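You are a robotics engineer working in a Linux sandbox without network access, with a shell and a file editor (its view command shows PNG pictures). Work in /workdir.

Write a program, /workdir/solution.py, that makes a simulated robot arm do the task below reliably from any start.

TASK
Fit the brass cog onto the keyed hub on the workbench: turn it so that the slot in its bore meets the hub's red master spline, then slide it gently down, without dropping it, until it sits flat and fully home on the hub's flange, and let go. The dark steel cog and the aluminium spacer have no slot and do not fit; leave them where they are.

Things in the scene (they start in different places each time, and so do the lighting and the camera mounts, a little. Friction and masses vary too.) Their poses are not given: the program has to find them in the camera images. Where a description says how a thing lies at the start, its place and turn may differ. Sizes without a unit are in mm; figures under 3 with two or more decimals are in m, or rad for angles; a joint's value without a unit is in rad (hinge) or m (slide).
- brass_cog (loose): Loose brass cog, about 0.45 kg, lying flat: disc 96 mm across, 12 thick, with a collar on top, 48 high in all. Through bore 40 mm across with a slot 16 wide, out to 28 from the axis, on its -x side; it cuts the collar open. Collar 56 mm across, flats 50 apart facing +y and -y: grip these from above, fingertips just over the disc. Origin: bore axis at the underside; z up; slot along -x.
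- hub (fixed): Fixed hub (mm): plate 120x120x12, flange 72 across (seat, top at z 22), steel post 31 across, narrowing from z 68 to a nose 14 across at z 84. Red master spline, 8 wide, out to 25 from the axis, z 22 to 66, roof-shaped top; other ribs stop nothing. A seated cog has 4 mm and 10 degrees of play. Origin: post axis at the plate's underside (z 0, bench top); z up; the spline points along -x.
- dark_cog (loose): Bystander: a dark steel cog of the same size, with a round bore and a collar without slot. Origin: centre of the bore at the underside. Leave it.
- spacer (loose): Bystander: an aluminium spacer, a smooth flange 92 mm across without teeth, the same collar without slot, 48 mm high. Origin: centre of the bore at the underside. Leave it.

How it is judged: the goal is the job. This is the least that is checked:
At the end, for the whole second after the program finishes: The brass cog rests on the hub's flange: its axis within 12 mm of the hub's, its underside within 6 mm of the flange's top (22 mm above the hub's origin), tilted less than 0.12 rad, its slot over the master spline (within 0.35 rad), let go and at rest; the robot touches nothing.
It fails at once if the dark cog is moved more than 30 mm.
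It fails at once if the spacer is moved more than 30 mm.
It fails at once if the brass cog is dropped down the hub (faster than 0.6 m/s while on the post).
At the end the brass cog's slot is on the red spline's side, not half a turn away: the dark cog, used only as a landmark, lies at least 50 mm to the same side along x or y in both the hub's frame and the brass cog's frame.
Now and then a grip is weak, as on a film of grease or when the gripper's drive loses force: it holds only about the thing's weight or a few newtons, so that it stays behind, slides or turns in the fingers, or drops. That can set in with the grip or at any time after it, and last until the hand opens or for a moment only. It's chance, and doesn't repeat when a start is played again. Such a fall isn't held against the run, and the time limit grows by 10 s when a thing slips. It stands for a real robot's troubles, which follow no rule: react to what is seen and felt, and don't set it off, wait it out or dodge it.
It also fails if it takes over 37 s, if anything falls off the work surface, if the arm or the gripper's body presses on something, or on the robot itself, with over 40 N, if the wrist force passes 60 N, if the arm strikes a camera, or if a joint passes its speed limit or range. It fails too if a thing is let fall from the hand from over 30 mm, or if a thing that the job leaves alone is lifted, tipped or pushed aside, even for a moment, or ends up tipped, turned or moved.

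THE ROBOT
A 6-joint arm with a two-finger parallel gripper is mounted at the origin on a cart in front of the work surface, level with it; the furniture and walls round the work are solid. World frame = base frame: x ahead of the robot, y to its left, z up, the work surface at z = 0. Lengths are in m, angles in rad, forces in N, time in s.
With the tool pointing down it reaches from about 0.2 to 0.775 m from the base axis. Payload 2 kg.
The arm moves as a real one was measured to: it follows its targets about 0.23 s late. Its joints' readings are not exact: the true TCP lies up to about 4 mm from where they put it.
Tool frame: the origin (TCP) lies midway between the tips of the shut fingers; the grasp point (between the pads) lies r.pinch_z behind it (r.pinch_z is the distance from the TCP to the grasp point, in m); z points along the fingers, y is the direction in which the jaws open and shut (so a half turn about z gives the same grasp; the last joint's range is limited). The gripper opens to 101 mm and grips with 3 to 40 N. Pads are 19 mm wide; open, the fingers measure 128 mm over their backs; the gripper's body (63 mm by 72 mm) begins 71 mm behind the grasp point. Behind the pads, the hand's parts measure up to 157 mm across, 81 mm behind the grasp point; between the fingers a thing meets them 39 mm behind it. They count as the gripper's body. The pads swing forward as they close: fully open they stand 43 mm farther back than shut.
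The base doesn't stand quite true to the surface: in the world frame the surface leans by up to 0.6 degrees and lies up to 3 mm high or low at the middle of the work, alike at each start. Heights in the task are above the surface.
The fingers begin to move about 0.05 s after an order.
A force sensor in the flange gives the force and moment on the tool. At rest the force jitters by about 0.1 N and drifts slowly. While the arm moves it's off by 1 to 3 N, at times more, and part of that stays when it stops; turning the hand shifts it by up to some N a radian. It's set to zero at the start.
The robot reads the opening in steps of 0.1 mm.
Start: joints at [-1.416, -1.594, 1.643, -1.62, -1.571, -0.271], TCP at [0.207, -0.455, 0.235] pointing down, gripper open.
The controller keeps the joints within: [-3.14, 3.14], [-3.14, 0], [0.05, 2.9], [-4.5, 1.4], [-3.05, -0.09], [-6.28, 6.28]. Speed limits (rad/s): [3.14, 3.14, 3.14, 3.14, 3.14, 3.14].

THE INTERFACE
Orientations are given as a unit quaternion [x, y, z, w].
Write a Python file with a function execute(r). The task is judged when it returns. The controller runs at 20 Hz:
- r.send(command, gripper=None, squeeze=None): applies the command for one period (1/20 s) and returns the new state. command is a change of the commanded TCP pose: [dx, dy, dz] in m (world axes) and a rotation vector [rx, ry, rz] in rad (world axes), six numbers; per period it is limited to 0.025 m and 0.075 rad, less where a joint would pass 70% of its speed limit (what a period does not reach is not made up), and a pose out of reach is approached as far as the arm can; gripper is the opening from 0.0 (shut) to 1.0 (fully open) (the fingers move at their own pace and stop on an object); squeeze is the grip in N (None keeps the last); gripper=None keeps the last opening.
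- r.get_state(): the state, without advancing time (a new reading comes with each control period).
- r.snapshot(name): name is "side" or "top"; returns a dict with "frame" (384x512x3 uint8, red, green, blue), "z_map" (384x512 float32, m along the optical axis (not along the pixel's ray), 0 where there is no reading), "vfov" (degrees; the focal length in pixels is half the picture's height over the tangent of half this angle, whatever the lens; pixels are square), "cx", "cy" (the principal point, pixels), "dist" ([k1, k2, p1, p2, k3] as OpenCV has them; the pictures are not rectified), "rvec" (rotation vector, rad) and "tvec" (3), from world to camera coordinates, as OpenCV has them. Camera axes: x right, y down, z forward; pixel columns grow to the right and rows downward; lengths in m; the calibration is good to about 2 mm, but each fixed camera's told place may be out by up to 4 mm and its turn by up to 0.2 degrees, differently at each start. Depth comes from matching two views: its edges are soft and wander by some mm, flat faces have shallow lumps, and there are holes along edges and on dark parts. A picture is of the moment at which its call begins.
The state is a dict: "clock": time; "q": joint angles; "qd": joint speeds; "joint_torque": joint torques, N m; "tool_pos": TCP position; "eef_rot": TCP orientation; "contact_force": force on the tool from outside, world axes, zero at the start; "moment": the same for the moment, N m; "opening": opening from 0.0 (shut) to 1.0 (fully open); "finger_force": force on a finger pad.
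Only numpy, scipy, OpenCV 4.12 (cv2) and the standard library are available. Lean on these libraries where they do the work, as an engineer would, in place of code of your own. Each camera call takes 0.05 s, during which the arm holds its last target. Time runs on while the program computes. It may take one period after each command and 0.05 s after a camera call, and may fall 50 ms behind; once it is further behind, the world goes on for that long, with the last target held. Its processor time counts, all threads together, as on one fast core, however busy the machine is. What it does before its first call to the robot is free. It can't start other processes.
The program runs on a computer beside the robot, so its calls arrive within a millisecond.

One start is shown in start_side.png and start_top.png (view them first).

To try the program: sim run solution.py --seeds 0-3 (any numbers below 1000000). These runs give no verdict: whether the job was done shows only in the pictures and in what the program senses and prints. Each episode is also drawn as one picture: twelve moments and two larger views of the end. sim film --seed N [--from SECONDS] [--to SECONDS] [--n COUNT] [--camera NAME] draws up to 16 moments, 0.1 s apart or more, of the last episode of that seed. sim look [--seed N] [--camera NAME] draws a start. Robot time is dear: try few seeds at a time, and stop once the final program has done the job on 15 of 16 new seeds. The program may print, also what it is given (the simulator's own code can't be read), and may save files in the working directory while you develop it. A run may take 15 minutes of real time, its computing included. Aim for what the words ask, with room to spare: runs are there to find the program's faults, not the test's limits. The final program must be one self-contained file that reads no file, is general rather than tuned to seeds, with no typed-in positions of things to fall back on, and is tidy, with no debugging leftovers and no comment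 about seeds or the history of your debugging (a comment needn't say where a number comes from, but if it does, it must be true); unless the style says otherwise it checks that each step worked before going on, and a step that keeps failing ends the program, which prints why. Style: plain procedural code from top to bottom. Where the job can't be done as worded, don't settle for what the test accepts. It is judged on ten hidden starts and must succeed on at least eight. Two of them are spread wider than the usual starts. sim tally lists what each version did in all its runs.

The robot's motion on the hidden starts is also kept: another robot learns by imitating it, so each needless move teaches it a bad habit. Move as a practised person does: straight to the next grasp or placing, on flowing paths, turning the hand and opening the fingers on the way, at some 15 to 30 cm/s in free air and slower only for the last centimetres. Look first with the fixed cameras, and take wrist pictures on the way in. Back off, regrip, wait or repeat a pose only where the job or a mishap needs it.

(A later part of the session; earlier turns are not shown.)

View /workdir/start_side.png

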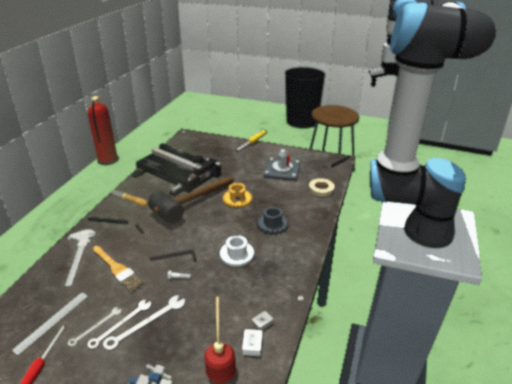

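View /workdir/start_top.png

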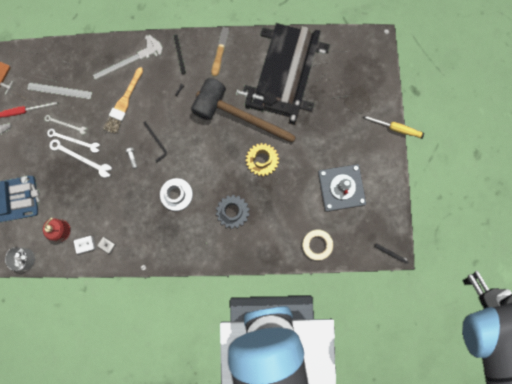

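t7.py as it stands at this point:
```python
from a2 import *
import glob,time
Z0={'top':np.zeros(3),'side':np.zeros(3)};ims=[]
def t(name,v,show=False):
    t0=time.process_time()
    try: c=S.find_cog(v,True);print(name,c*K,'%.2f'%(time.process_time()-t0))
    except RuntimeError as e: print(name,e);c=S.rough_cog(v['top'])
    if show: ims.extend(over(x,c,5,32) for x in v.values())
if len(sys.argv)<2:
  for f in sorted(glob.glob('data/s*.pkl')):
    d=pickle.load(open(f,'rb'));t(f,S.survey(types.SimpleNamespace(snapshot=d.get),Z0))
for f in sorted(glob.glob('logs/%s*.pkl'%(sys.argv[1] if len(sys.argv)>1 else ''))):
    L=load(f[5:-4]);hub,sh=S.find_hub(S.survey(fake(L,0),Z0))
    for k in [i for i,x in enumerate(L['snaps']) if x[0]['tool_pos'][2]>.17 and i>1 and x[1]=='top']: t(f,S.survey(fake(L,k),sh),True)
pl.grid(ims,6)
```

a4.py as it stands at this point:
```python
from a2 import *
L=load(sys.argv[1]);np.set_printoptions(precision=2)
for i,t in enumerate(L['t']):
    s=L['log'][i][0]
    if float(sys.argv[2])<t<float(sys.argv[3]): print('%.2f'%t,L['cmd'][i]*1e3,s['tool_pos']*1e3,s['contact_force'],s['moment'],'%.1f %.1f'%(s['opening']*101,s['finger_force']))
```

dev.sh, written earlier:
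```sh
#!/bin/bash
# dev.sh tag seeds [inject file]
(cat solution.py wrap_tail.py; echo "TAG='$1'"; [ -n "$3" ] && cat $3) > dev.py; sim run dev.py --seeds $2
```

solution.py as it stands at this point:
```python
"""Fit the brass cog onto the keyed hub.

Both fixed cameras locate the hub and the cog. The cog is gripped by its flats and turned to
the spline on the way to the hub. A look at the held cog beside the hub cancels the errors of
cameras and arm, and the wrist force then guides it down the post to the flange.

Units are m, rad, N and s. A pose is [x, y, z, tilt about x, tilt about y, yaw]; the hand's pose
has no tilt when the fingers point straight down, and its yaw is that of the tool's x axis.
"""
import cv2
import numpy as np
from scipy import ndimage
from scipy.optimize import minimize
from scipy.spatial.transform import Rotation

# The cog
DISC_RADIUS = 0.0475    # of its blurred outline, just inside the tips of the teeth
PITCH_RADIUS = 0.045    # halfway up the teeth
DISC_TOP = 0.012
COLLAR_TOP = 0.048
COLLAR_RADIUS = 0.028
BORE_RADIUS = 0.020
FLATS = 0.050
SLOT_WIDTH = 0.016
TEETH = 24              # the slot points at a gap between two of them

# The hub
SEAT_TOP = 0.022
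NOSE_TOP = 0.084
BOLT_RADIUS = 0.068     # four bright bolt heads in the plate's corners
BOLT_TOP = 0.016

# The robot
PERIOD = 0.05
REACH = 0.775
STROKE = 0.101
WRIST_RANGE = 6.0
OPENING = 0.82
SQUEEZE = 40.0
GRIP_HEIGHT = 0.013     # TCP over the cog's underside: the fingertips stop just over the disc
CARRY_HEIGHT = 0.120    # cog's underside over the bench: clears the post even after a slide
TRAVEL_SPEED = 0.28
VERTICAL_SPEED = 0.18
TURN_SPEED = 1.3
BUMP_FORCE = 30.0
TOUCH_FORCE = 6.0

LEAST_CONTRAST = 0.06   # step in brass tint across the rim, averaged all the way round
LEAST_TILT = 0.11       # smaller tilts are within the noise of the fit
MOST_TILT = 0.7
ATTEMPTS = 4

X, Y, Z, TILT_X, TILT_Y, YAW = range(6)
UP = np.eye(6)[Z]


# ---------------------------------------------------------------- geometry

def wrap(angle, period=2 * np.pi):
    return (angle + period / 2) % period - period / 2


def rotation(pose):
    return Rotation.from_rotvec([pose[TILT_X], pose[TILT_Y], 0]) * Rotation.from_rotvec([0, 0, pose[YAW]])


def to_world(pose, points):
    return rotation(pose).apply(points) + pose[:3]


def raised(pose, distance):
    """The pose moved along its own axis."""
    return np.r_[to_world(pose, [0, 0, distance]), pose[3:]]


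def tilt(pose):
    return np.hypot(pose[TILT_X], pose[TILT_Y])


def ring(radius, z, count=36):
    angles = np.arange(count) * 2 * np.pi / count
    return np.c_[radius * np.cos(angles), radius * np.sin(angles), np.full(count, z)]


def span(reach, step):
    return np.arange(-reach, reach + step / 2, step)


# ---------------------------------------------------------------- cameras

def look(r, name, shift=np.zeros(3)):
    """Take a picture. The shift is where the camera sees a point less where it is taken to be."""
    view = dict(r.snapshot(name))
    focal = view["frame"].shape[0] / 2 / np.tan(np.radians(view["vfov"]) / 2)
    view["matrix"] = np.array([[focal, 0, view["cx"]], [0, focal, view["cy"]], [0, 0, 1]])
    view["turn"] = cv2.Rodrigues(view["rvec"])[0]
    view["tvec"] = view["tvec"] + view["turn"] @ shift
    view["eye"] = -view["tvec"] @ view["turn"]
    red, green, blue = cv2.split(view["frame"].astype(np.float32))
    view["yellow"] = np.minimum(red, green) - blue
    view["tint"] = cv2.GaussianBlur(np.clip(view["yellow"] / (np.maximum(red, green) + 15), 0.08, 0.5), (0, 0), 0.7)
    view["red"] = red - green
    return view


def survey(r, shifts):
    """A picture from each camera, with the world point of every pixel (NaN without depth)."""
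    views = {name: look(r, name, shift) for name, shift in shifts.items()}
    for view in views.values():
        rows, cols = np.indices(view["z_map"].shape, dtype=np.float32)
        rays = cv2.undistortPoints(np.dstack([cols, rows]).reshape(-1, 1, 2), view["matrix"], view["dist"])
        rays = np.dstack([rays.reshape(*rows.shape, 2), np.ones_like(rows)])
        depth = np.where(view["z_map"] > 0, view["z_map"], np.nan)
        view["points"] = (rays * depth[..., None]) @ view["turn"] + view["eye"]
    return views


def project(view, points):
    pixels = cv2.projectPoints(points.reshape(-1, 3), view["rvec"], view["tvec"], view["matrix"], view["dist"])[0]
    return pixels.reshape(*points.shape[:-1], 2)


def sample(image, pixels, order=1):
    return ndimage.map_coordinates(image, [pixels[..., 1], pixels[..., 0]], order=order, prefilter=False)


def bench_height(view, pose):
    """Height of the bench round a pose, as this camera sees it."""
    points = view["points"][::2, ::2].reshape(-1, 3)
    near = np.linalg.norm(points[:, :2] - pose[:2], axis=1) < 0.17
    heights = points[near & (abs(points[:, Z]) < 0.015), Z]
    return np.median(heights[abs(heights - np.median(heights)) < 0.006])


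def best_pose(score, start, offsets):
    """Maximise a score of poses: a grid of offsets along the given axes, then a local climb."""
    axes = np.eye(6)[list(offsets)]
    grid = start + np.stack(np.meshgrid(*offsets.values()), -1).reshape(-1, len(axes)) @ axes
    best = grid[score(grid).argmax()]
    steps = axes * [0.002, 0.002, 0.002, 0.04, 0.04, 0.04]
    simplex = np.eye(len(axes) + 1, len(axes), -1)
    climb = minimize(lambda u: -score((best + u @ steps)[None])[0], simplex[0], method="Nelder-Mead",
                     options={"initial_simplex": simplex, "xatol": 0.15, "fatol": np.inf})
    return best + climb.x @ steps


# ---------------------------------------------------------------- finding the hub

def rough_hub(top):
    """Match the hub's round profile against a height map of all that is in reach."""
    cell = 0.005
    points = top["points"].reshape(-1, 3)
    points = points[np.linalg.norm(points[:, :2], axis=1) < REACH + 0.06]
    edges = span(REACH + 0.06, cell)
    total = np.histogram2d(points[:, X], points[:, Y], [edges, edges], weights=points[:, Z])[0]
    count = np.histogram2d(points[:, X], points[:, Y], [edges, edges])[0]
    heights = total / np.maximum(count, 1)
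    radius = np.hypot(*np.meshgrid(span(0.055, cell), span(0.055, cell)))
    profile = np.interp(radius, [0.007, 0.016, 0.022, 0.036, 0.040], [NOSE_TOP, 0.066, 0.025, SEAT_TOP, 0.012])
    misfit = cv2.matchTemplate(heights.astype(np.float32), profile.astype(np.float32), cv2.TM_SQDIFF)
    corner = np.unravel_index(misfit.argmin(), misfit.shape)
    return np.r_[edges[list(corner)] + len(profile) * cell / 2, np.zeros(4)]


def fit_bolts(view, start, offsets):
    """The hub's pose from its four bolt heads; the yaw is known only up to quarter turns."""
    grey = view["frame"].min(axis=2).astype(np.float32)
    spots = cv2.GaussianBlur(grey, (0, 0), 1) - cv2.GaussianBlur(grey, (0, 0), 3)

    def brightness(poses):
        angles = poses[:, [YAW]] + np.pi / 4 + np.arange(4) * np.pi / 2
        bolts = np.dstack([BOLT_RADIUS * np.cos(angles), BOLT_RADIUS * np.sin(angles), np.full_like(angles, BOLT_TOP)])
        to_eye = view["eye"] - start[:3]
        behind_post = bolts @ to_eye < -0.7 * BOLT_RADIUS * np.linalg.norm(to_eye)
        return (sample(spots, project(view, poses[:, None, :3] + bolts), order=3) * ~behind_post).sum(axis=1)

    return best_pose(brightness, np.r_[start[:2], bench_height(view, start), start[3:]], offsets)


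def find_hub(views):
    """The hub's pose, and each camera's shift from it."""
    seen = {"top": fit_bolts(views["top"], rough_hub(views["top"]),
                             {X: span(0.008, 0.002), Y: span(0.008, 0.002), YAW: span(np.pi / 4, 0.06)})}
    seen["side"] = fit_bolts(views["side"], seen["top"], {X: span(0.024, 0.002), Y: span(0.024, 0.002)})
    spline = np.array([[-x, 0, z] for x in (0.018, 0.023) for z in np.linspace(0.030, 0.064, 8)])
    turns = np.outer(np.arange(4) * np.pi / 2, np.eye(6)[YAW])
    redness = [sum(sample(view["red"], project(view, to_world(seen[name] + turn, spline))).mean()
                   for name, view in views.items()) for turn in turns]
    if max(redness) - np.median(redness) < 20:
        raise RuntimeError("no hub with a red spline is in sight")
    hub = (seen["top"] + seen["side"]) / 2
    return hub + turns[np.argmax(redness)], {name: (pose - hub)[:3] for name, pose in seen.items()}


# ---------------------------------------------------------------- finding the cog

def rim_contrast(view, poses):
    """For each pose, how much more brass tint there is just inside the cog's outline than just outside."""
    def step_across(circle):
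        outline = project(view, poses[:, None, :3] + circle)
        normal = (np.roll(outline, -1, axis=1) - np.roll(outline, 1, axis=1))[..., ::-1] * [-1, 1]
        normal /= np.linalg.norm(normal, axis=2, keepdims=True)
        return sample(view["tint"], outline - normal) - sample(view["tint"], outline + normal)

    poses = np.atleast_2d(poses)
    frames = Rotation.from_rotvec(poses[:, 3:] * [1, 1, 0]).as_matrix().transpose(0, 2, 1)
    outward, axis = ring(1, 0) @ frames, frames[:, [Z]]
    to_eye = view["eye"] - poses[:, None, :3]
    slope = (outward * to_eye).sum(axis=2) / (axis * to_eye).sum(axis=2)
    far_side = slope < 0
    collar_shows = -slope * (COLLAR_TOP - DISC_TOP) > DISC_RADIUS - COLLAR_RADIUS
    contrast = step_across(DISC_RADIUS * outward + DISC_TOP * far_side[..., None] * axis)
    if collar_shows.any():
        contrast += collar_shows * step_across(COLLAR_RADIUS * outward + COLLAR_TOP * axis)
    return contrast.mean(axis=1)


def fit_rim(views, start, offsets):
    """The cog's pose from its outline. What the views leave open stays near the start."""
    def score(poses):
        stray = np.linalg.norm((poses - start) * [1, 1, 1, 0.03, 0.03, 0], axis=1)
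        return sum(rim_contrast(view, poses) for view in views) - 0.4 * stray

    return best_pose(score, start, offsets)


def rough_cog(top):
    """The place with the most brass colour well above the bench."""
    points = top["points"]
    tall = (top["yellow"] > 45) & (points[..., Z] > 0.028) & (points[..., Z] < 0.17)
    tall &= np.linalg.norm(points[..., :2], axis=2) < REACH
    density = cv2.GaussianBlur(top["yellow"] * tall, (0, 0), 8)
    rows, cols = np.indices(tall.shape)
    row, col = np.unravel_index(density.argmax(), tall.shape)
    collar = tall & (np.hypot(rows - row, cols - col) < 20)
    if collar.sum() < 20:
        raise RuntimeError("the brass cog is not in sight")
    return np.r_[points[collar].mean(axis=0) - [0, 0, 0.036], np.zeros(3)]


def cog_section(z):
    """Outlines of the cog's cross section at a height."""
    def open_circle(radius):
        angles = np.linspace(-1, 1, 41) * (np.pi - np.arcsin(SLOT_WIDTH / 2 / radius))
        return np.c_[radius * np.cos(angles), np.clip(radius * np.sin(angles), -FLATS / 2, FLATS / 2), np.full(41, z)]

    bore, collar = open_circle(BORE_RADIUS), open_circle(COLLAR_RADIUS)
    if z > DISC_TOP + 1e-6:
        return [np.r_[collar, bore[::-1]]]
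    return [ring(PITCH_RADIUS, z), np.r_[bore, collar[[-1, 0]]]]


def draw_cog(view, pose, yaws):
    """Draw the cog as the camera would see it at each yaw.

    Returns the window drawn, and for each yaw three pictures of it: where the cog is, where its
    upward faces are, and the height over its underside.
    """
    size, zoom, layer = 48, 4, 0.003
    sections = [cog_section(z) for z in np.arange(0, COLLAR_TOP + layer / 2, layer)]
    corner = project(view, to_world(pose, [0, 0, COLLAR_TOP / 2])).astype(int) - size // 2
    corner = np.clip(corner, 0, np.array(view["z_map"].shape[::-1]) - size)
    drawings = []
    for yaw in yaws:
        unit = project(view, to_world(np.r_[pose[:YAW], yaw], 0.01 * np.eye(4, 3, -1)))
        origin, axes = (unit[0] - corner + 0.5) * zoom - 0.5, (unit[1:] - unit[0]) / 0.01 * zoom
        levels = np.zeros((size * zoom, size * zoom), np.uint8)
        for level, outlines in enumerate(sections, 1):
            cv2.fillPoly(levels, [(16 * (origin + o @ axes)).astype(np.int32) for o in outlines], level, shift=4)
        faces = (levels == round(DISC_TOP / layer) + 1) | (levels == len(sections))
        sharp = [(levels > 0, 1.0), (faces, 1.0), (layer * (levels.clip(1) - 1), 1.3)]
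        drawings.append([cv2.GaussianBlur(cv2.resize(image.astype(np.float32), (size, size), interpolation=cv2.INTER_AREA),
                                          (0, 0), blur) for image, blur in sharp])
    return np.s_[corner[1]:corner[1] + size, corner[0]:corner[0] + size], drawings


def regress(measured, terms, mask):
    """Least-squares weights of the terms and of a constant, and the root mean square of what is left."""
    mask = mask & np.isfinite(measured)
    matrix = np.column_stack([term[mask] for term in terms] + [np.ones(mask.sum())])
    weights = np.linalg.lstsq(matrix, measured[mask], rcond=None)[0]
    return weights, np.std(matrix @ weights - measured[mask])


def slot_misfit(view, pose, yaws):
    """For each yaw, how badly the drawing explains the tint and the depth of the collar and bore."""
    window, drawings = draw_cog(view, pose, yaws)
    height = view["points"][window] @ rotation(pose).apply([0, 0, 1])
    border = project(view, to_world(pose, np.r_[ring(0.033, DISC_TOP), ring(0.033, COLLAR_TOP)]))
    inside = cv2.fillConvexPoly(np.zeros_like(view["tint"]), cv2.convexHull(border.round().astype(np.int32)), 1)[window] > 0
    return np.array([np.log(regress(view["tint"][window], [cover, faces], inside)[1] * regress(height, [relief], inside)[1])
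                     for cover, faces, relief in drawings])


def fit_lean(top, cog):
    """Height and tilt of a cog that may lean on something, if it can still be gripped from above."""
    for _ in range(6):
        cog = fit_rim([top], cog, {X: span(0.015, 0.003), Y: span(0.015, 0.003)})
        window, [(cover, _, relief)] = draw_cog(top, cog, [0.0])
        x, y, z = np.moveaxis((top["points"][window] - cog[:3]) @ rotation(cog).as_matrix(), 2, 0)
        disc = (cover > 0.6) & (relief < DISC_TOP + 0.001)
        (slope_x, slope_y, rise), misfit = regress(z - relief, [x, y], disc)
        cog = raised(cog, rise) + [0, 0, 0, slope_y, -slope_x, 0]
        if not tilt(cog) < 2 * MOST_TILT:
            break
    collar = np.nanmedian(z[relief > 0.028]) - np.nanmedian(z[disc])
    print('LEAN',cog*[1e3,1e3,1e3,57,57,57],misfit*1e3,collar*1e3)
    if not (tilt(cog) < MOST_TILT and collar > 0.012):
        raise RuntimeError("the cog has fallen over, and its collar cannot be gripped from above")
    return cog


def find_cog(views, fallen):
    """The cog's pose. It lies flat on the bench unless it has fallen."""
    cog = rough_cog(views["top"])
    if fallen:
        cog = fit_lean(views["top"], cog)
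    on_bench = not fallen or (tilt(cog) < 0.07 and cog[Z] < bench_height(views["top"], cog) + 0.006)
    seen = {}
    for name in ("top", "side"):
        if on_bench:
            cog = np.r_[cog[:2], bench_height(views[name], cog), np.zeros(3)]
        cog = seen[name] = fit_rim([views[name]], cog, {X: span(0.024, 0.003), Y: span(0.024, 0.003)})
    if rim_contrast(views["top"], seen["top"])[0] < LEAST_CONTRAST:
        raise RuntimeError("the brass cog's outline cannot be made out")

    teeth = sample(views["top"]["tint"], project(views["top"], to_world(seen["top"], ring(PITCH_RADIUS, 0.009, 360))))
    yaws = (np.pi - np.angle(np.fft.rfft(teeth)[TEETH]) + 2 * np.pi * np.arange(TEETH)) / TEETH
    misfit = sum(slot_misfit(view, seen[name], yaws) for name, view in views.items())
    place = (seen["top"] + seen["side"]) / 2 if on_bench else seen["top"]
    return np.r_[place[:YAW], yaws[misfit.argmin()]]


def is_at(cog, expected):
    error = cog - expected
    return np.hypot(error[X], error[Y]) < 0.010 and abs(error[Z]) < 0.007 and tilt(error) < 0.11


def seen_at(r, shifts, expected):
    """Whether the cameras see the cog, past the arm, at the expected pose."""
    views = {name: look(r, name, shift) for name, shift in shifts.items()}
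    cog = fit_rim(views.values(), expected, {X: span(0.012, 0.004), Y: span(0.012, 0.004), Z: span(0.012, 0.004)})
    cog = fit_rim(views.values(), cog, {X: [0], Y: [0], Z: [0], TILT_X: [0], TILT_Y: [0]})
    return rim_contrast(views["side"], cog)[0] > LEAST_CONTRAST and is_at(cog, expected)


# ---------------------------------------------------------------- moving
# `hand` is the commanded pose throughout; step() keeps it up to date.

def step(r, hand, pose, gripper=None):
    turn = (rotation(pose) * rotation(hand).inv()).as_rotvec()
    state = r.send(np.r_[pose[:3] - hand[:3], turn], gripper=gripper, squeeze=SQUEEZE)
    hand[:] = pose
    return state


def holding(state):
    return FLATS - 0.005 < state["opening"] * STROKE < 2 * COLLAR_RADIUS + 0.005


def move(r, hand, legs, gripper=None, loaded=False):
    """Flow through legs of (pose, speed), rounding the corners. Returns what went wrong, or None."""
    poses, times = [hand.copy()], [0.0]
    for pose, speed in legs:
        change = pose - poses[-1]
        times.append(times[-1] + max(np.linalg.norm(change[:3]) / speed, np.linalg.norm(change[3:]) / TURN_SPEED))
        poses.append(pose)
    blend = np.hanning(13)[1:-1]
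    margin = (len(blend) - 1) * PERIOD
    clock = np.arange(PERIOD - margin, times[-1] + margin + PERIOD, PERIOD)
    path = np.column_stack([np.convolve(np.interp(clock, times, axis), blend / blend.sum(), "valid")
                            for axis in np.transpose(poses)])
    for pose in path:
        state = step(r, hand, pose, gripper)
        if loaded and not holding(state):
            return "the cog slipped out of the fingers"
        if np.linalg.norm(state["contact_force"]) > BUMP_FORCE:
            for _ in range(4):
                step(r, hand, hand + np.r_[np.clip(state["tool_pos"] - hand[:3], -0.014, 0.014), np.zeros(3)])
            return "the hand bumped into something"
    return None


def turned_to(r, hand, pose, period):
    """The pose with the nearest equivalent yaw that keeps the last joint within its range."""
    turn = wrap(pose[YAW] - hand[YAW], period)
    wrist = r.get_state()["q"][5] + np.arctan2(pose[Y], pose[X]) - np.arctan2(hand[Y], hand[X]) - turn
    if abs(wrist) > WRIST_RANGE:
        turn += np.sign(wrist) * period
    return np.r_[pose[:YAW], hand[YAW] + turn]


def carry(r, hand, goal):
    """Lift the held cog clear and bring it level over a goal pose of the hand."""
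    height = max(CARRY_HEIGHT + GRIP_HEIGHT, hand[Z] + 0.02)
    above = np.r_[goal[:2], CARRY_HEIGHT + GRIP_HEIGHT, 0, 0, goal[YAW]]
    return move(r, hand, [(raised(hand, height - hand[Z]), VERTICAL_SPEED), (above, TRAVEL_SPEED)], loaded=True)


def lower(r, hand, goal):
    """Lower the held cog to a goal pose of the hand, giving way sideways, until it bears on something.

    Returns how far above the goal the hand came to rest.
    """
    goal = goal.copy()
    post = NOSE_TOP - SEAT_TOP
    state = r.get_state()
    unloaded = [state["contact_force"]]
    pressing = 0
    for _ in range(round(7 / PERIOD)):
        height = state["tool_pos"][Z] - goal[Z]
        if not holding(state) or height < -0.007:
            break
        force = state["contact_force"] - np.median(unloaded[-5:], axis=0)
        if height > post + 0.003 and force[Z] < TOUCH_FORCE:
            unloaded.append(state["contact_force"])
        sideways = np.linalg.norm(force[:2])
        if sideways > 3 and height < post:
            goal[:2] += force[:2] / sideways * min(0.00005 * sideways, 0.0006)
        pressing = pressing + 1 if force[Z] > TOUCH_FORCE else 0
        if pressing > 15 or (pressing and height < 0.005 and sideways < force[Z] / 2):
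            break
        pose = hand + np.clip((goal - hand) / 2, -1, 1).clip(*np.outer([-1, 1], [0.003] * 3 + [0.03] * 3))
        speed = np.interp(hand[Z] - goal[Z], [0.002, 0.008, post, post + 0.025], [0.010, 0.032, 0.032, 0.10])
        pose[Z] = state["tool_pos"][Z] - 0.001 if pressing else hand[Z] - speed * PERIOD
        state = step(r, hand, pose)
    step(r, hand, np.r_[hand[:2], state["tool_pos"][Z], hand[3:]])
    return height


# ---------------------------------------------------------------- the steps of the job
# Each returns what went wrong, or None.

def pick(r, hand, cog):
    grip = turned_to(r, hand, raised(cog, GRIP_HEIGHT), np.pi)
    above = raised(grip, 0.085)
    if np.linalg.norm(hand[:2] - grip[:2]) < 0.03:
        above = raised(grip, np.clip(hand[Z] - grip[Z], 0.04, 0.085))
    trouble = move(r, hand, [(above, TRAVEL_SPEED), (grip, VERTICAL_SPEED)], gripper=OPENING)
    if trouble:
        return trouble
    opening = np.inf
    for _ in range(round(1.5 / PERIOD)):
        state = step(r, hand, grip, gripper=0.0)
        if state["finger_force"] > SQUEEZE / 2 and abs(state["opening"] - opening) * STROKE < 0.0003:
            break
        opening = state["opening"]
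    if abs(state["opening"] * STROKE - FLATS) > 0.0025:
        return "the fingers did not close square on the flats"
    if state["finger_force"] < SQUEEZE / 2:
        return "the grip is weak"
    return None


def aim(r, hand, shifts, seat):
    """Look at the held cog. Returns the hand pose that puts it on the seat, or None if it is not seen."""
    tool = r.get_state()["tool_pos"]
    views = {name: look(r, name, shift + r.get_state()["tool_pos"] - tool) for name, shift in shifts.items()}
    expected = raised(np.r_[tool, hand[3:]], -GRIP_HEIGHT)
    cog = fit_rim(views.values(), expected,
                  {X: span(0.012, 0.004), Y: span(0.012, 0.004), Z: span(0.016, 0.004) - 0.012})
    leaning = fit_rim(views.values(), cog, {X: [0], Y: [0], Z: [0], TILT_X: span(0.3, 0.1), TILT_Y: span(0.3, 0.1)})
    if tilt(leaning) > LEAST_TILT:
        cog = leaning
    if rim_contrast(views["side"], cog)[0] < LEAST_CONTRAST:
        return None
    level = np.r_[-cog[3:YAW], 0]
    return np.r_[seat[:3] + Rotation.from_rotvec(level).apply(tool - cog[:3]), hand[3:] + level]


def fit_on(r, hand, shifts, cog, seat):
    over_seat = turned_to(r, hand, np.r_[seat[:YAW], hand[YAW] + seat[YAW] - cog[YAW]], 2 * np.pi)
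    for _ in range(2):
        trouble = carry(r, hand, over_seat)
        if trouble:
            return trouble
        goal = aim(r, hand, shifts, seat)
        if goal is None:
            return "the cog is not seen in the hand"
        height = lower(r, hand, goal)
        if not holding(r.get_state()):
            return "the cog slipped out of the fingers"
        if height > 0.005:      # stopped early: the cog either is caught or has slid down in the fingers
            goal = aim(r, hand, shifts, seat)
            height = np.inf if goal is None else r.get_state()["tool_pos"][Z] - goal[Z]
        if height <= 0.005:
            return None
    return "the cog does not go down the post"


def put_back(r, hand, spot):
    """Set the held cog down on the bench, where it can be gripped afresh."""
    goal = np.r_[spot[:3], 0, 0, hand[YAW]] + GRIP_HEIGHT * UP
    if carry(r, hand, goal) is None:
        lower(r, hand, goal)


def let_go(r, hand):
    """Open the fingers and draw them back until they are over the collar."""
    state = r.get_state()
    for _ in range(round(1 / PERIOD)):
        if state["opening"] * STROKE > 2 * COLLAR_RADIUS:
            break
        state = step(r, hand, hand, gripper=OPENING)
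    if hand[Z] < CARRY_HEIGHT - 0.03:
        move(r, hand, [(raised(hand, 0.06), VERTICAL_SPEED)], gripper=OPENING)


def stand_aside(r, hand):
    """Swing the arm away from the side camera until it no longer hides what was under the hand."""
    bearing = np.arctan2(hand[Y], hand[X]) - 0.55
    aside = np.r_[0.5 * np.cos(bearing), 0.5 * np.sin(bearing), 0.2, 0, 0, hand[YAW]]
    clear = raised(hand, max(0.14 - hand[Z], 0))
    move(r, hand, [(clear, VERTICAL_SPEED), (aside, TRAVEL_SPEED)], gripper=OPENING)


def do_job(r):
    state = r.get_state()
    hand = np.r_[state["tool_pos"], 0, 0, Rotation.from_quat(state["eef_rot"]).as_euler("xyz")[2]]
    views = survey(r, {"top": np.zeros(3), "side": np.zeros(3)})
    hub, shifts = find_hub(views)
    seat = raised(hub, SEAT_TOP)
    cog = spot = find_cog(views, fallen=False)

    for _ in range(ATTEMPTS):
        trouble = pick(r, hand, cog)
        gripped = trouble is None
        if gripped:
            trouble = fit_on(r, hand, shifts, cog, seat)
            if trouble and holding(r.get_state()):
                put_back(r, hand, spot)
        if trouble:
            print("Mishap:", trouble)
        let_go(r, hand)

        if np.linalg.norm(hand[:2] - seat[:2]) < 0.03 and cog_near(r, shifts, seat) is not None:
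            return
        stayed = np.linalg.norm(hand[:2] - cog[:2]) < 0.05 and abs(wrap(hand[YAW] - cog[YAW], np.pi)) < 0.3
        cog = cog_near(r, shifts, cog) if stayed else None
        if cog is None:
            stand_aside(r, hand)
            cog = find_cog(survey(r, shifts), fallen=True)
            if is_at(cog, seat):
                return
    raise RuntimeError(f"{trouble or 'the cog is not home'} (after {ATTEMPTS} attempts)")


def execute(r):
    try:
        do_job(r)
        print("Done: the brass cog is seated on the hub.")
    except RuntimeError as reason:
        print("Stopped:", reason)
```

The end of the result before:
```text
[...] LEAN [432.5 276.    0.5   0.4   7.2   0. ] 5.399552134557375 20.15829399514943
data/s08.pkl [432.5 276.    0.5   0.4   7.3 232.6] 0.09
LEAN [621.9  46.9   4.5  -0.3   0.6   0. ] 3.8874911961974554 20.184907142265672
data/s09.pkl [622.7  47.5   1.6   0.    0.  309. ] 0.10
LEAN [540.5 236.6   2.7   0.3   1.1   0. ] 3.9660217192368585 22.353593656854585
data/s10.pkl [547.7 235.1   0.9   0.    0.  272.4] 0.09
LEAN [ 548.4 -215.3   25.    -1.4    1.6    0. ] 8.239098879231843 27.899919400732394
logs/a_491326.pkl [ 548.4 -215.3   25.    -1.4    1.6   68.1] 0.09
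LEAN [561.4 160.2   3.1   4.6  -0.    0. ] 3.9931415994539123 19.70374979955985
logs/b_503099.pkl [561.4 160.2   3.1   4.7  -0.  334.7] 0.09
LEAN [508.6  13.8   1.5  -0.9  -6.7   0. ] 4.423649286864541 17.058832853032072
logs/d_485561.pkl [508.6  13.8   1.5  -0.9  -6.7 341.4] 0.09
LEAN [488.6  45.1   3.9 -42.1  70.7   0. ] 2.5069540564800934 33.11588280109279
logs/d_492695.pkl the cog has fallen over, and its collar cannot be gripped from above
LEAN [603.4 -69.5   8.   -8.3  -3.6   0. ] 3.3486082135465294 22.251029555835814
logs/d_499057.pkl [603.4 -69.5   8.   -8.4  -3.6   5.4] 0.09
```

```bash
cd /workdir; python3 - <<'E'
s=open('solution.py').read()
a=s.index('def draw_cog');b=s.index('def is_at')
s=s[:a]+'''SECTIONS = [cog_section(z) for z in np.arange(0, COLLAR_TOP + LAYER / 2, LAYER)]


def patch(view, pose, radius):
    """A window of the picture round the cog, and a mask in it of all within a radius of the cog's axis."""
    size = 48
    corner = project(view, to_world(pose, [0, 0, COLLAR_TOP / 2])).astype(int) - size // 2
    corner = np.clip(corner, 0, np.array(view["z_map"].shape[::-1]) - size)
    border = project(view, to_world(pose, np.r_[ring(radius, DISC_TOP), ring(0.033, COLLAR_TOP)])) - corner
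    mask = cv2.fillConvexPoly(np.zeros((size, size)), cv2.convexHull(border.round().astype(np.int32)), 1) > 0
    return np.s_[corner[1]:corner[1] + size, corner[0]:corner[0] + size], mask


def draw_cog(view, window, pose):
    """Three pictures of the cog in a window: where it is, where its upward faces are, and its relief."""
    size, zoom = window[0].stop - window[0].start, 4
    unit = project(view, to_world(pose, 0.01 * np.eye(4, 3, -1))) - [window[1].start, window[0].start]
    origin, axes = (unit[0] + 0.5) * zoom - 0.5, (unit[1:] - unit[0]) / 0.01 * zoom
    levels = np.zeros((size * zoom, size * zoom), np.uint8)
    for level, outlines in enumerate(SECTIONS, 1):
        cv2.fillPoly(levels, [(16 * (origin + o @ axes)).astype(np.int32) for o in outlines], level, shift=4)
    faces = (levels == round(DISC_TOP / LAYER) + 1) | (levels == len(SECTIONS))
    sharp = np.dstack([levels > 0, faces, LAYER * (levels.clip(1) - 1)]).astype(np.float32)
    return cv2.split(cv2.GaussianBlur(cv2.resize(sharp, (size, size), interpolation=cv2.INTER_AREA), (0, 0), 1.1))


def regress(measured, terms, mask):
    """Least-squares weights of the terms and of a constant, and the spread of what is left."""
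    mask = mask & np.isfinite(measured)
    matrix = np.column_stack([term[mask] for term in terms] + [np.ones(mask.sum())])
    weights = np.linalg.lstsq(matrix, measured[mask], rcond=None)[0]
    return weights, np.std(matrix @ weights - measured[mask])


def find_slot(views, seen):
    """The cog's yaw: of the gaps between its teeth, the one at which a drawing best matches the collar."""
    teeth = sample(views["top"]["tint"], project(views["top"], to_world(seen["top"], ring(PITCH_RADIUS, 0.009, 360))))
    yaws = seen["top"][YAW] + (np.pi - np.angle(np.fft.rfft(teeth)[TEETH]) + 2 * np.pi * np.arange(TEETH)) / TEETH
    misfit = np.zeros(TEETH)
    for name, pose in seen.items():
        view = views[name]
        window, mask = patch(view, pose, 0.033)
        height = view["points"][window] @ rotation(pose).apply([0, 0, 1])
        for i, yaw in enumerate(yaws):
            cover, faces, relief = draw_cog(view, window, np.r_[pose[:YAW], yaw])
            misfit[i] += np.log(regress(view["tint"][window], [cover, faces], mask)[1] * regress(height, [relief], mask)[1])
    return yaws[misfit.argmin()]


def fit_lean(top, cog):
    """Height and tilt of a cog that may lean on something, if it can still be gripped from above.

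    The disc's depth gives them roughly. Where the collar stands over the disc then fixes the tilt.
    """
    for _ in range(5):
        cog = fit_rim([top], cog, {X: span(0.015, 0.003), Y: span(0.015, 0.003)})
        window, mask = patch(top, cog, 0.052)
        cover, _, relief = draw_cog(top, window, cog)
        x, y, z = np.moveaxis((top["points"][window] - cog[:3]) @ rotation(cog).as_matrix(), 2, 0)
        disc = (cover > 0.6) & (relief < DISC_TOP + 0.001)
        slope_x, slope_y, rise = regress(z - relief, [x, y], disc)[0]
        cog = raised(cog, rise) + [0, 0, 0, slope_y, -slope_x, 0]
        if not tilt(cog) < MOST_TILT + 0.2:
            break
    if not (tilt(cog) < MOST_TILT + 0.2 and np.nanmedian(z[relief > 0.028]) - np.nanmedian(z[disc]) > 0.008):
        raise RuntimeError("the cog has fallen over, and its collar cannot be gripped from above")

    def match(poses):
        return -np.array([regress(top["tint"][window], draw_cog(top, window, pose)[:2], mask)[1] for pose in poses])

    for reach in (0.2, 0.1):
        cog[YAW] = find_slot({"top": top}, {"top": cog})
        cog = best_pose(match, cog, {X: [0], Y: [0], TILT_X: span(reach, 0.1), TILT_Y: span(reach, 0.1)})
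    print('LEAN',cog*[1e3,1e3,1e3,57,57,57],-100*match([cog]))
    return cog


def find_cog(views, fallen):
    """The cog's pose. It lies flat on the bench unless it has fallen."""
    cog = rough_cog(views["top"])
    if fallen:
        cog = fit_lean(views["top"], cog)
    on_bench = not fallen or (tilt(cog) < 0.07 and cog[Z] < bench_height(views["top"], cog) + 0.006)
    seen = {}
    for name in ("top", "side"):
        if on_bench:
            cog = np.r_[cog[:2], bench_height(views[name], cog), np.zeros(3)]
        cog = seen[name] = fit_rim([views[name]], cog, {X: span(0.024, 0.003), Y: span(0.024, 0.003)})
    if rim_contrast(views["top"], seen["top"])[0] < LEAST_CONTRAST:
        raise RuntimeError("the brass cog's outline cannot be made out")
    place = (seen["top"] + seen["side"]) / 2 if on_bench else seen["top"]
    return np.r_[place[:YAW], find_slot(views, seen)]


'''+s[b:]
s=s.replace("ATTEMPTS = 4\n","LAYER = 0.003           # the cog is drawn as a stack of cross sections this far apart\nATTEMPTS = 6\n")
open('solution.py','w').write(s)
E
python3 t7.py
```

```text
LEAN [534.9 128.4   3.1   0.9  -0.9  79.2] [2.4]
data/s00.pkl [532.4 128.6  -0.7   0.    0.   79.4] 0.15
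LEAN [446.5 187.3   2.6   1.4  -1.  528.8] [1.8]
data/s01.pkl [447.8 183.5   1.9   0.    0.  171.5] 0.16
LEAN [617.2 171.5   5.9   1.2  -1.6  66.9] [2.3]
data/s02.pkl [618.3 173.1   1.    0.    0.   66.8] 0.15
LEAN [547.2 181.5  -1.7   0.9  -1.5 528.4] [3.3]
data/s03.pkl [548.  179.5  -0.2   0.    0.  171.2] 0.15
LEAN [490.8   8.   -3.    1.   -0.9 105. ] [3.2]
data/s04.pkl [493.7   3.8  -2.9   0.    0.  105.6] 0.15
LEAN [538.  -21.7   2.6  -1.6  -2.2 334.6] [2.6]
data/s05.pkl [537.7 -20.5   3.7   0.    0.  336.4] 0.15
LEAN [519.7  37.7   3.3   0.1  -1.3 267.1] [3.]
data/s06.pkl [519.8  33.4   4.2   0.    0.  268.4] 0.16
LEAN [541.7 205.    5.8   0.6  -1.8 580.6] [2.6]
data/s07.pkl [540.4 205.3   1.    0.    0.  223.7] 0.15
LEAN [432.6 276.6   0.4   1.9  -0.7 589.1] [3.]
data/s08.pkl [433.  274.2   0.6   0.    0.  232.1] 0.16
LEAN [621.8  47.9   4.6   0.7  -1.4 307.4] [2.]
data/s09.pkl [622.8  47.5   1.6   0.    0.  309. ] 0.16
LEAN [540.3 236.2   2.6   0.6  -1.3 629.1] [1.9]
data/s10.pkl [547.6 235.2   0.9   0.    0.  272.4] 0.18
LEAN [ 548.7 -214.6   25.    -1.3   -3.3  336.4] [3.3]
logs/a_491326.pkl [ 548.8 -214.9   25.    -1.3   -3.3  428.5] 0.15
LEAN [561.5 160.    3.6   0.4  -2.5 332.5] [3.1]
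logs/b_503099.pkl [560.5 160.2   2.8   0.    0.  334.3] 0.17
LEAN [508.5  13.5   2.1  -0.7  -1.7 697.6] [2.8]
logs/d_485561.pkl [509.3  12.3  -0.2   0.    0.  341.3] 0.15
logs/d_492695.pkl the cog has fallen over, and its collar cannot be gripped from above
LEAN [602.9 -69.2   8.1  -7.6  -2.7 363.4] [2.9]
logs/d_499057.pkl [603.1 -69.3   8.1  -7.6  -2.8 365.4] 0.15
```

```bash
cd /workdir; python3 - <<'E'
s=open('solution.py').read()
s=s.replace("    print('LEAN',cog*[1e3,1e3,1e3,57,57,57],-100*match([cog]))\n","")
s=s.replace("CARRY_HEIGHT = 0.120    # cog's underside over the bench: clears the post even after a slide\n",
"LIFT_HEIGHT = 0.095     # TCP height at which the held cog clears the other parts\nHOVER_HEIGHT = 0.133    # and at which it clears the post, even if it has slid down in the fingers\n")
s=s.replace("BUMP_FORCE = 30.0","BUMP_FORCE = 35.0").replace("LEAST_TILT = 0.11       # smaller tilts are within the noise of the fit\n","")
a=s.index('def carry');
s=s[:a]+'''def carry(r, hand, goal):
    """Lift the held cog clear and bring it, level, over a goal pose of the hand."""
    lifted = hand + max(LIFT_HEIGHT - hand[Z], 0.03) * UP
    hover = np.r_[goal[:2], HOVER_HEIGHT, 0, 0, goal[YAW]]
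    return move(r, hand, [(lifted, VERTICAL_SPEED), (hover, TRAVEL_SPEED)], loaded=True)


def lower(r, hand, goal):
    """Lower the held cog to a goal pose of the hand, giving way sideways, until it bears on something.

    Returns how far above the goal the hand came to rest.
    """
    goal = goal.copy()
    post = NOSE_TOP - SEAT_TOP
    most = np.repeat([0.003, 0.03], 3)
    state = r.get_state()
    unloaded = [state["contact_force"]]     # the sensor's zero shifts as the hand turns, so it is taken afresh
    touched, pressing = False, 0
    for _ in range(round(6 / PERIOD)):
        height = state["tool_pos"][Z] - goal[Z]
        if not holding(state) or height < -0.007:
            break
        force = state["contact_force"] - np.median(unloaded[-5:], axis=0)
        if height > post + 0.003 and force[Z] < TOUCH_FORCE:
            unloaded.append(state["contact_force"])
        sideways = np.linalg.norm(force[:2])
        if sideways > 4 and height < post:
            # The first touch shows that the play is used up, so that most of it can be given at once.
            goal[:2] += force[:2] / sideways * (min(0.00005 * sideways, 0.0006) if touched else 0.003)
            touched = True
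        pressing = pressing + 1 if force[Z] > TOUCH_FORCE else 0
        patience = 15 if sideways > force[Z] / 2 else 5 if height > SEAT_MARGIN else 0
        if pressing > patience:
            break
        pose = hand + np.clip((goal - hand) / 2, -most, most)
        speed = np.interp(hand[Z] - goal[Z], [0.002, 0.008, post, post + 0.025], [0.010, 0.032, 0.032, 0.10])
        pose[Z] = state["tool_pos"][Z] - 0.001 if pressing else hand[Z] - speed * PERIOD
        state = step(r, hand, pose)
    step(r, hand, np.r_[hand[:2], state["tool_pos"][Z], hand[3:]])
    return height


# ---------------------------------------------------------------- the steps of the job

def pick(r, hand, cog):
    """Grip the cog by its flats. Returns what went wrong, or None."""
    grip = turned_to(r, hand, raised(cog, GRIP_HEIGHT), np.pi)
    already_over = np.linalg.norm(hand[:2] - grip[:2]) < 0.03
    above = raised(grip, np.clip(hand[Z] - grip[Z], 0, 0.05) if already_over else 0.085)
    trouble = move(r, hand, [(above, TRAVEL_SPEED), (grip, VERTICAL_SPEED)], gripper=OPENING)
    if trouble:
        return trouble
    opening = np.inf
    for _ in range(round(1 / PERIOD)):
        state = step(r, hand, grip, gripper=0.0)
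        if state["finger_force"] > SQUEEZE / 2 and abs(state["opening"] - opening) * STROKE < 0.0003:
            break
        opening = state["opening"]
    if abs(state["opening"] * STROKE - FLATS) > 0.003:
        return "the fingers did not close square on the flats"
    if state["finger_force"] < SQUEEZE / 2:
        return WEAK_GRIP
    return None


def aim(r, hand, shifts, seat):
    """Look at the held cog. Returns the hand pose that puts it on the seat, or None if it is not seen."""
    tool = r.get_state()["tool_pos"]
    views = {name: look(r, name, shift + r.get_state()["tool_pos"] - tool) for name, shift in shifts.items()}
    expected = raised(np.r_[tool, hand[3:]], -GRIP_HEIGHT)
    cog = fit_rim(views.values(), expected,
                  {X: span(0.012, 0.004), Y: span(0.012, 0.004), Z: span(0.016, 0.004) - 0.012})

    # Between the pads the cog can swing about the jaw axis only. A small swing is lost in the fit's noise.
    leaning = fit_rim(views.values(), cog, {X: [0], Y: [0], Z: [0], TILT_X: span(0.3, 0.1), TILT_Y: span(0.3, 0.1)})
    jaw_axis = np.array([-np.sin(hand[YAW]), np.cos(hand[YAW]), 0])
    swing = (leaning - cog)[3:] @ jaw_axis
    if abs(swing) > 0.15:
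        cog = leaning
    else:
        swing = 0.0
    if rim_contrast(views["side"], cog)[0] < LEAST_CONTRAST:
        return None
    level = -swing * jaw_axis
    return np.r_[seat[:3] + Rotation.from_rotvec(level).apply(tool - cog[:3]), hand[3:] + level]


def fit_on(r, hand, shifts, cog, seat):
    """Take the gripped cog to the hub and slide it home. Returns what went wrong, or None."""
    over_seat = turned_to(r, hand, np.r_[seat[:YAW], hand[YAW] + seat[YAW] - cog[YAW]], 2 * np.pi)
    trouble = carry(r, hand, over_seat)
    if trouble:
        return trouble
    goal = aim(r, hand, shifts, seat)
    for attempt in range(3):
        if goal is None:
            return "the cog is not seen in the hand"
        if attempt:
            move(r, hand, [(hand + 0.012 * UP, VERTICAL_SPEED)])
        height = lower(r, hand, goal)
        if not holding(r.get_state()):
            return SLIPPED
        if height > SEAT_MARGIN:    # stopped early: the cog either is caught or has slid down in the fingers
            goal = aim(r, hand, shifts, seat)
            height = np.inf if goal is None else r.get_state()["tool_pos"][Z] - goal[Z]
        if height <= SEAT_MARGIN:
            return None
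    return "the cog does not go down the post"


def put_back(r, hand, spot):
    """Set the held cog down on the bench, where it can be gripped afresh."""
    goal = np.r_[spot[:2], spot[Z] + GRIP_HEIGHT, 0, 0, hand[YAW]]
    move(r, hand, [(hand + max(HOVER_HEIGHT - hand[Z], 0) * UP, VERTICAL_SPEED)], loaded=True)
    move(r, hand, [(np.r_[goal[:2], HOVER_HEIGHT, goal[3:]], TRAVEL_SPEED)], loaded=True)
    lower(r, hand, goal)


def open_fingers(r, hand):
    for _ in range(round(1 / PERIOD)):
        if step(r, hand, hand, gripper=OPENING)["opening"] * STROKE > 2 * COLLAR_RADIUS + 0.003:
            return
    raise RuntimeError("the fingers do not open")


def stand_aside(r, hand):
    """Swing the arm away from the side camera until it no longer hides what was under the hand."""
    bearing = np.arctan2(hand[Y], hand[X]) - 0.55
    clear = raised(hand, max(HOVER_HEIGHT - hand[Z], 0))
    aside = np.r_[0.5 * np.cos(bearing), 0.5 * np.sin(bearing), 0.2, 0, 0, hand[YAW]]
    trouble = move(r, hand, [(clear, VERTICAL_SPEED), (aside, TRAVEL_SPEED)])
    if trouble:
        raise RuntimeError(trouble)


def do_job(r):
    state = r.get_state()
    hand = np.r_[state["tool_pos"], 0, 0, Rotation.from_quat(state["eef_rot"]).as_euler("xyz")[2]]
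    views = survey(r, {"top": np.zeros(3), "side": np.zeros(3)})
    hub, shifts = find_hub(views)
    seat = raised(hub, SEAT_TOP)
    cog = spot = find_cog(views, fallen=False)

    for _ in range(ATTEMPTS):
        trouble = pick(r, hand, cog)
        if not trouble:
            trouble = fit_on(r, hand, shifts, cog, seat)
            if trouble and holding(r.get_state()):
                put_back(r, hand, spot)
        open_fingers(r, hand)
        if trouble:
            print("Mishap:", trouble)

        if trouble in (None, SLIPPED) and is_over(hand, seat):
            move(r, hand, [(hand + max(LIFT_HEIGHT - hand[Z], 0) * UP, VERTICAL_SPEED)])
            if seen_at(r, shifts, seat):
                return
        if trouble in (WEAK_GRIP, SLIPPED) and is_over(hand, cog) and seen_at(r, shifts, cog):
            continue
        stand_aside(r, hand)
        cog = find_cog(survey(r, shifts), fallen=True)
        if is_at(cog, seat):
            return
    raise RuntimeError(f"{trouble or 'the cog is not home'}, after {ATTEMPTS} attempts")


def execute(r):
    try:
        do_job(r)
        print("Done: the brass cog is seated on the hub.")
    except RuntimeError as reason:
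        print("Stopped:", reason)
'''
s=s.replace('''            return "the cog slipped out of the fingers"
        if np.linalg''','''            return SLIPPED
        if np.linalg''')
s=s.replace("ATTEMPTS = 6\n",'''SEAT_MARGIN = 0.005     # a touch this close to the expected height is the seat
ATTEMPTS = 6

SLIPPED = "the cog slipped out of the fingers"
WEAK_GRIP = "the grip is weak"
''')
s=s.replace('''def ring(radius''','''def is_over(hand, pose):
    return np.linalg.norm(hand[:2] - pose[:2]) < 0.035


def ring(radius''')
s=s.replace('''    already_over = np.linalg.norm(hand[:2] - grip[:2]) < 0.03
''','').replace("if already_over else","if is_over(hand, grip) else")
open('solution.py','w').write(s)
E
sed -i 's/cog_near/seen_at/' wrap_tail.py; cat > inj_aim.py <<'E'
_aim=aim;_n=[0]
def aim(r,hand,shifts,seat):
    g=_aim(r,hand,shifts,seat);a=seat[5]+ANG[int(seat[0]*1e3)%len(ANG)];_n[0]+=1
    if _n[0]==1: g[:2]+=.009*np.array([np.cos(a),np.sin(a)]);print('aim error at',np.degrees(a-seat[5]))
    return g
E
(cat inj_aim.py; echo "ANG=[0.]")>i.py; ./dev.sh e 12 i.py;  (cat inj_drop.py; echo "FR=[.8,.9,.97,.995]")>i.py; ./dev.sh f 18-21 i.py
```

```text
seed 12: ran (13.7 s, 0.1 s of it while the program computed)
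  peaks (forces smoothed over 0.04 s; joint_speed as a share of its limit): {'wrist_N': 13.74, 'joint_speed': 0.32}
  printed:
    0.10 find_hub [ 590.5 -168.9    4.3    0.     0.   -25.8] [ 3.6 -4.5 -2.5]
    0.20 find_cog [562.6 160.6   2.6   0.    0.  110.1] 
    4.20 pick None 49.3 mm 42 N
    7.00 carry None 
    aim error at 0.0
    7.10 aim [ 598.  -172.3   39.5    0.     0.  -205.8] [ 7.5 -3.4 13.2]
    8.65 lower 42.0 shift [-0.  0.]
    8.75 aim [ 593.4 -169.6   39.6    0.     0.  -205.8] [ 2.9 -0.7 13.3]
    11.35 lower 2.0 shift [ 0. -0.]
    12.40 seen_at True 
    Done: the brass cog is seated on the hub.
    log e_503099
seed 12 drawn, picture: /workdir/pics/film_25_12.png
1 run
seed 18: ran (9.52 s, 0.12 s of it while the program computed)
  peaks (forces smoothed over 0.04 s; joint_speed as a share of its limit): {'wrist_N': 8.44, 'joint_speed': 0.22}
  printed:
    0.15 find_hub [ 531.6 -149.8    0.6    0.     0.   -33.4] [ 1.  -7.5 -3. ]
    0.22 find_cog [648.3 178.4   0.1   0.    0.  311.7] 
    4.42 pick None 49.4 mm 43 N
    6.67 carry None 
    6.77 aim [ 531.9 -150.9   37.6    0.     0.   -33.4] [ 0.3 -1.1 15. ]
    DROP 0.995 6.9167 [ 532.  -148.6  131. ]
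    7.27 lower 75.1 shift [-0.  0.]
    Mishap: the cog slipped out of the fingers
    8.22 seen_at True 
    Done: the brass cog is seated on the hub.
    log f_500891
seed 19: ran (10.22 s, 0.12 s of it while the program computed)
  peaks (forces smoothed over 0.04 s; joint_speed as a share of its limit): {'wrist_N': 13.15, 'joint_speed': 0.22}
  printed:
    0.15 find_hub [ 632.5 -174.4    4.4    0.     0.   -35. ] [1.2 3.7 5.9]
    0.22 find_cog [521.6  94.2   2.7   0.    0.  349.8] 
    3.92 pick None 49.3 mm 41 N
    DROP 0.8 5.7167 [ 615.1 -129.9  126.6]
    5.92 carry None 
    6.02 aim [ 663.4 -173.6   50.9    8.1   11.6  -35. ] [30.9  0.8 24.5]
    6.07 lower 81.3 shift [-30.9  -0.8]
    Mishap: the cog slipped out of the fingers
    7.02 seen_at False 
    8.82 stand_aside None 
    Stopped: the cog has fallen over, and its collar cannot be gripped from above
    log f_505386
seed 20: ran (9.07 s, 0.12 s of it while the program computed)
  peaks (forces smoothed over 0.04 s; joint_speed as a share of its limit): {'wrist_N': 9.69, 'joint_speed': 0.56}
  printed:
    0.15 find_hub [ 533.4 -167.9    6.5    0.     0.     1.9] [6.1 0.7 0.9]
    0.22 find_cog [580.3 165.2   4.3   0.    0.  264.7] 
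    4.27 pick None 49.3 mm 42 N
    DROP 0.9 6.4167 [ 537.5 -142.8  129.8]
    6.52 carry None 
    6.62 aim [ 538.  -157.9   79.9    0.     0.     1.9] [ 4.5  9.9 51.4]
    6.82 lower 52.4 shift [-0.6 -2. ]
    Mishap: the cog slipped out of the fingers
    7.77 seen_at True 
    Done: the brass cog is seated on the hub.
    log f_499303
seed 21: ran (11.17 s, 0.12 s of it while the program computed)
  peaks (forces smoothed over 0.04 s; joint_speed as a share of its limit): {'wrist_N': 8.83, 'joint_speed': 0.31}
  printed:
    0.16 find_hub [ 505.6 -196.9    4.5    0.     0.   -33.1] [-7.  -4.9 -5.2]
    0.22 find_cog [586.3 227.5   3.5   0.    0.  141.9] 
    4.47 pick None 49.3 mm 42 N
    DROP 0.9 7.5167 [ 513.3 -158.4  129.2]
    7.77 carry None 
    7.87 aim None 
    Mishap: the cog is not seen in the hand
    9.77 stand_aside None 
    Stopped: the cog has fallen over, and its collar cannot be gripped from above
    log f_522993
seed 18 drawn, picture: /workdir/pics/film_29_18.png
seed 19 drawn, picture: /workdir/pics/film_29_19.png
seed 20 drawn, picture: /workdir/pics/film_29_20.png
seed 21 drawn, picture: /workdir/pics/film_29_21.png
4 run
```

```bash
cd /workdir; python3 a4.py e_503099 7.9 8.7; python3 t7.py f_; python3 -c "
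import cv2,numpy as np
cv2.imwrite('o2.png',np.vstack([cv2.imread('pics/film_29_%d.png'%i)[675:] for i in(19,20,21)]))"
```

View /workdir/o2.png

```text
7.95 [ 598.02 -172.34   88.87] [ 597.62 -172.13   95.52] [ 1.29  1.14 -5.33] [-0.07  0.05  0.01] 49.3 41.0
8.00 [ 598.02 -172.34   87.27] [ 597.63 -172.14   93.85] [ 1.24  0.96 -5.67] [-0.09  0.05  0.  ] 49.3 41.0
8.05 [ 598.02 -172.34   85.67] [ 597.65 -172.15   92.22] [ 0.77  1.06 -5.69] [-0.08  0.06 -0.01] 49.3 41.0
8.10 [ 598.02 -172.34   84.07] [ 597.65 -172.15   90.59] [ 0.57  1.21 -5.58] [-0.08  0.06 -0.01] 49.3 41.0
8.15 [ 598.02 -172.34   82.47] [ 597.65 -172.15   88.97] [ 0.59  1.09 -5.61] [-0.08  0.06 -0.  ] 49.3 41.0
8.20 [ 598.02 -172.34   80.87] [ 597.66 -172.15   87.36] [ 1.91  1.1  -6.13] [-0.06  0.06 -0.  ] 49.3 41.0
8.25 [ 598.02 -172.34   79.27] [ 597.66 -172.15   85.76] [ 2.2   1.3  -5.63] [-0.07  0.04  0.  ] 49.3 41.0
8.30 [ 598.02 -172.34   77.67] [ 597.65 -172.15   84.15] [ 1.06  0.51 -5.63] [-0.07  0.04  0.01] 49.3 41.0
8.35 [ 598.02 -172.34   76.07] [ 597.87 -172.27   82.87] [0.15 1.68 7.62] [ 0.35  0.79 -0.  ] 49.3 42.2
8.40 [ 598.02 -172.34   81.87] [ 598.26 -172.47   82.04] [ 0.55  1.44 13.67] [0.34 0.75 0.01] 49.3 43.0
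8.45 [ 598.02 -172.34   81.04] [ 598.64 -172.66   81.42] [ 2.44  1.43 14.45] [ 0.17  0.33 -0.01] 49.3 43.2
8.50 [ 598.02 -172.34   80.42] [ 598.66 -172.67   81.38] [ 1.26  1.59 13.43] [ 0.28  0.6  -0.01] 49.3 43.2
8.55 [ 598.02 -172.34   80.38] [ 598.64 -172.65   81.45] [ 1.24  1.49 12.15] [ 0.22  0.48 -0.02] 49.3 43.1
8.60 [ 598.02 -172.34   80.45] [ 598.63 -172.65   81.48] [ 1.57  1.26 12.03] [ 0.21  0.46 -0.01] 49.3 43.1
8.65 [ 598.02 -172.34   81.48] [ 598.63 -172.65   81.49] [ 1.45  1.46 12.09] [ 0.2   0.45 -0.01] 49.3 43.1
logs/f_505386.pkl the cog has fallen over, and its collar cannot be gripped from above
logs/f_522993.pkl the cog has fallen over, and its collar cannot be gripped from above
```

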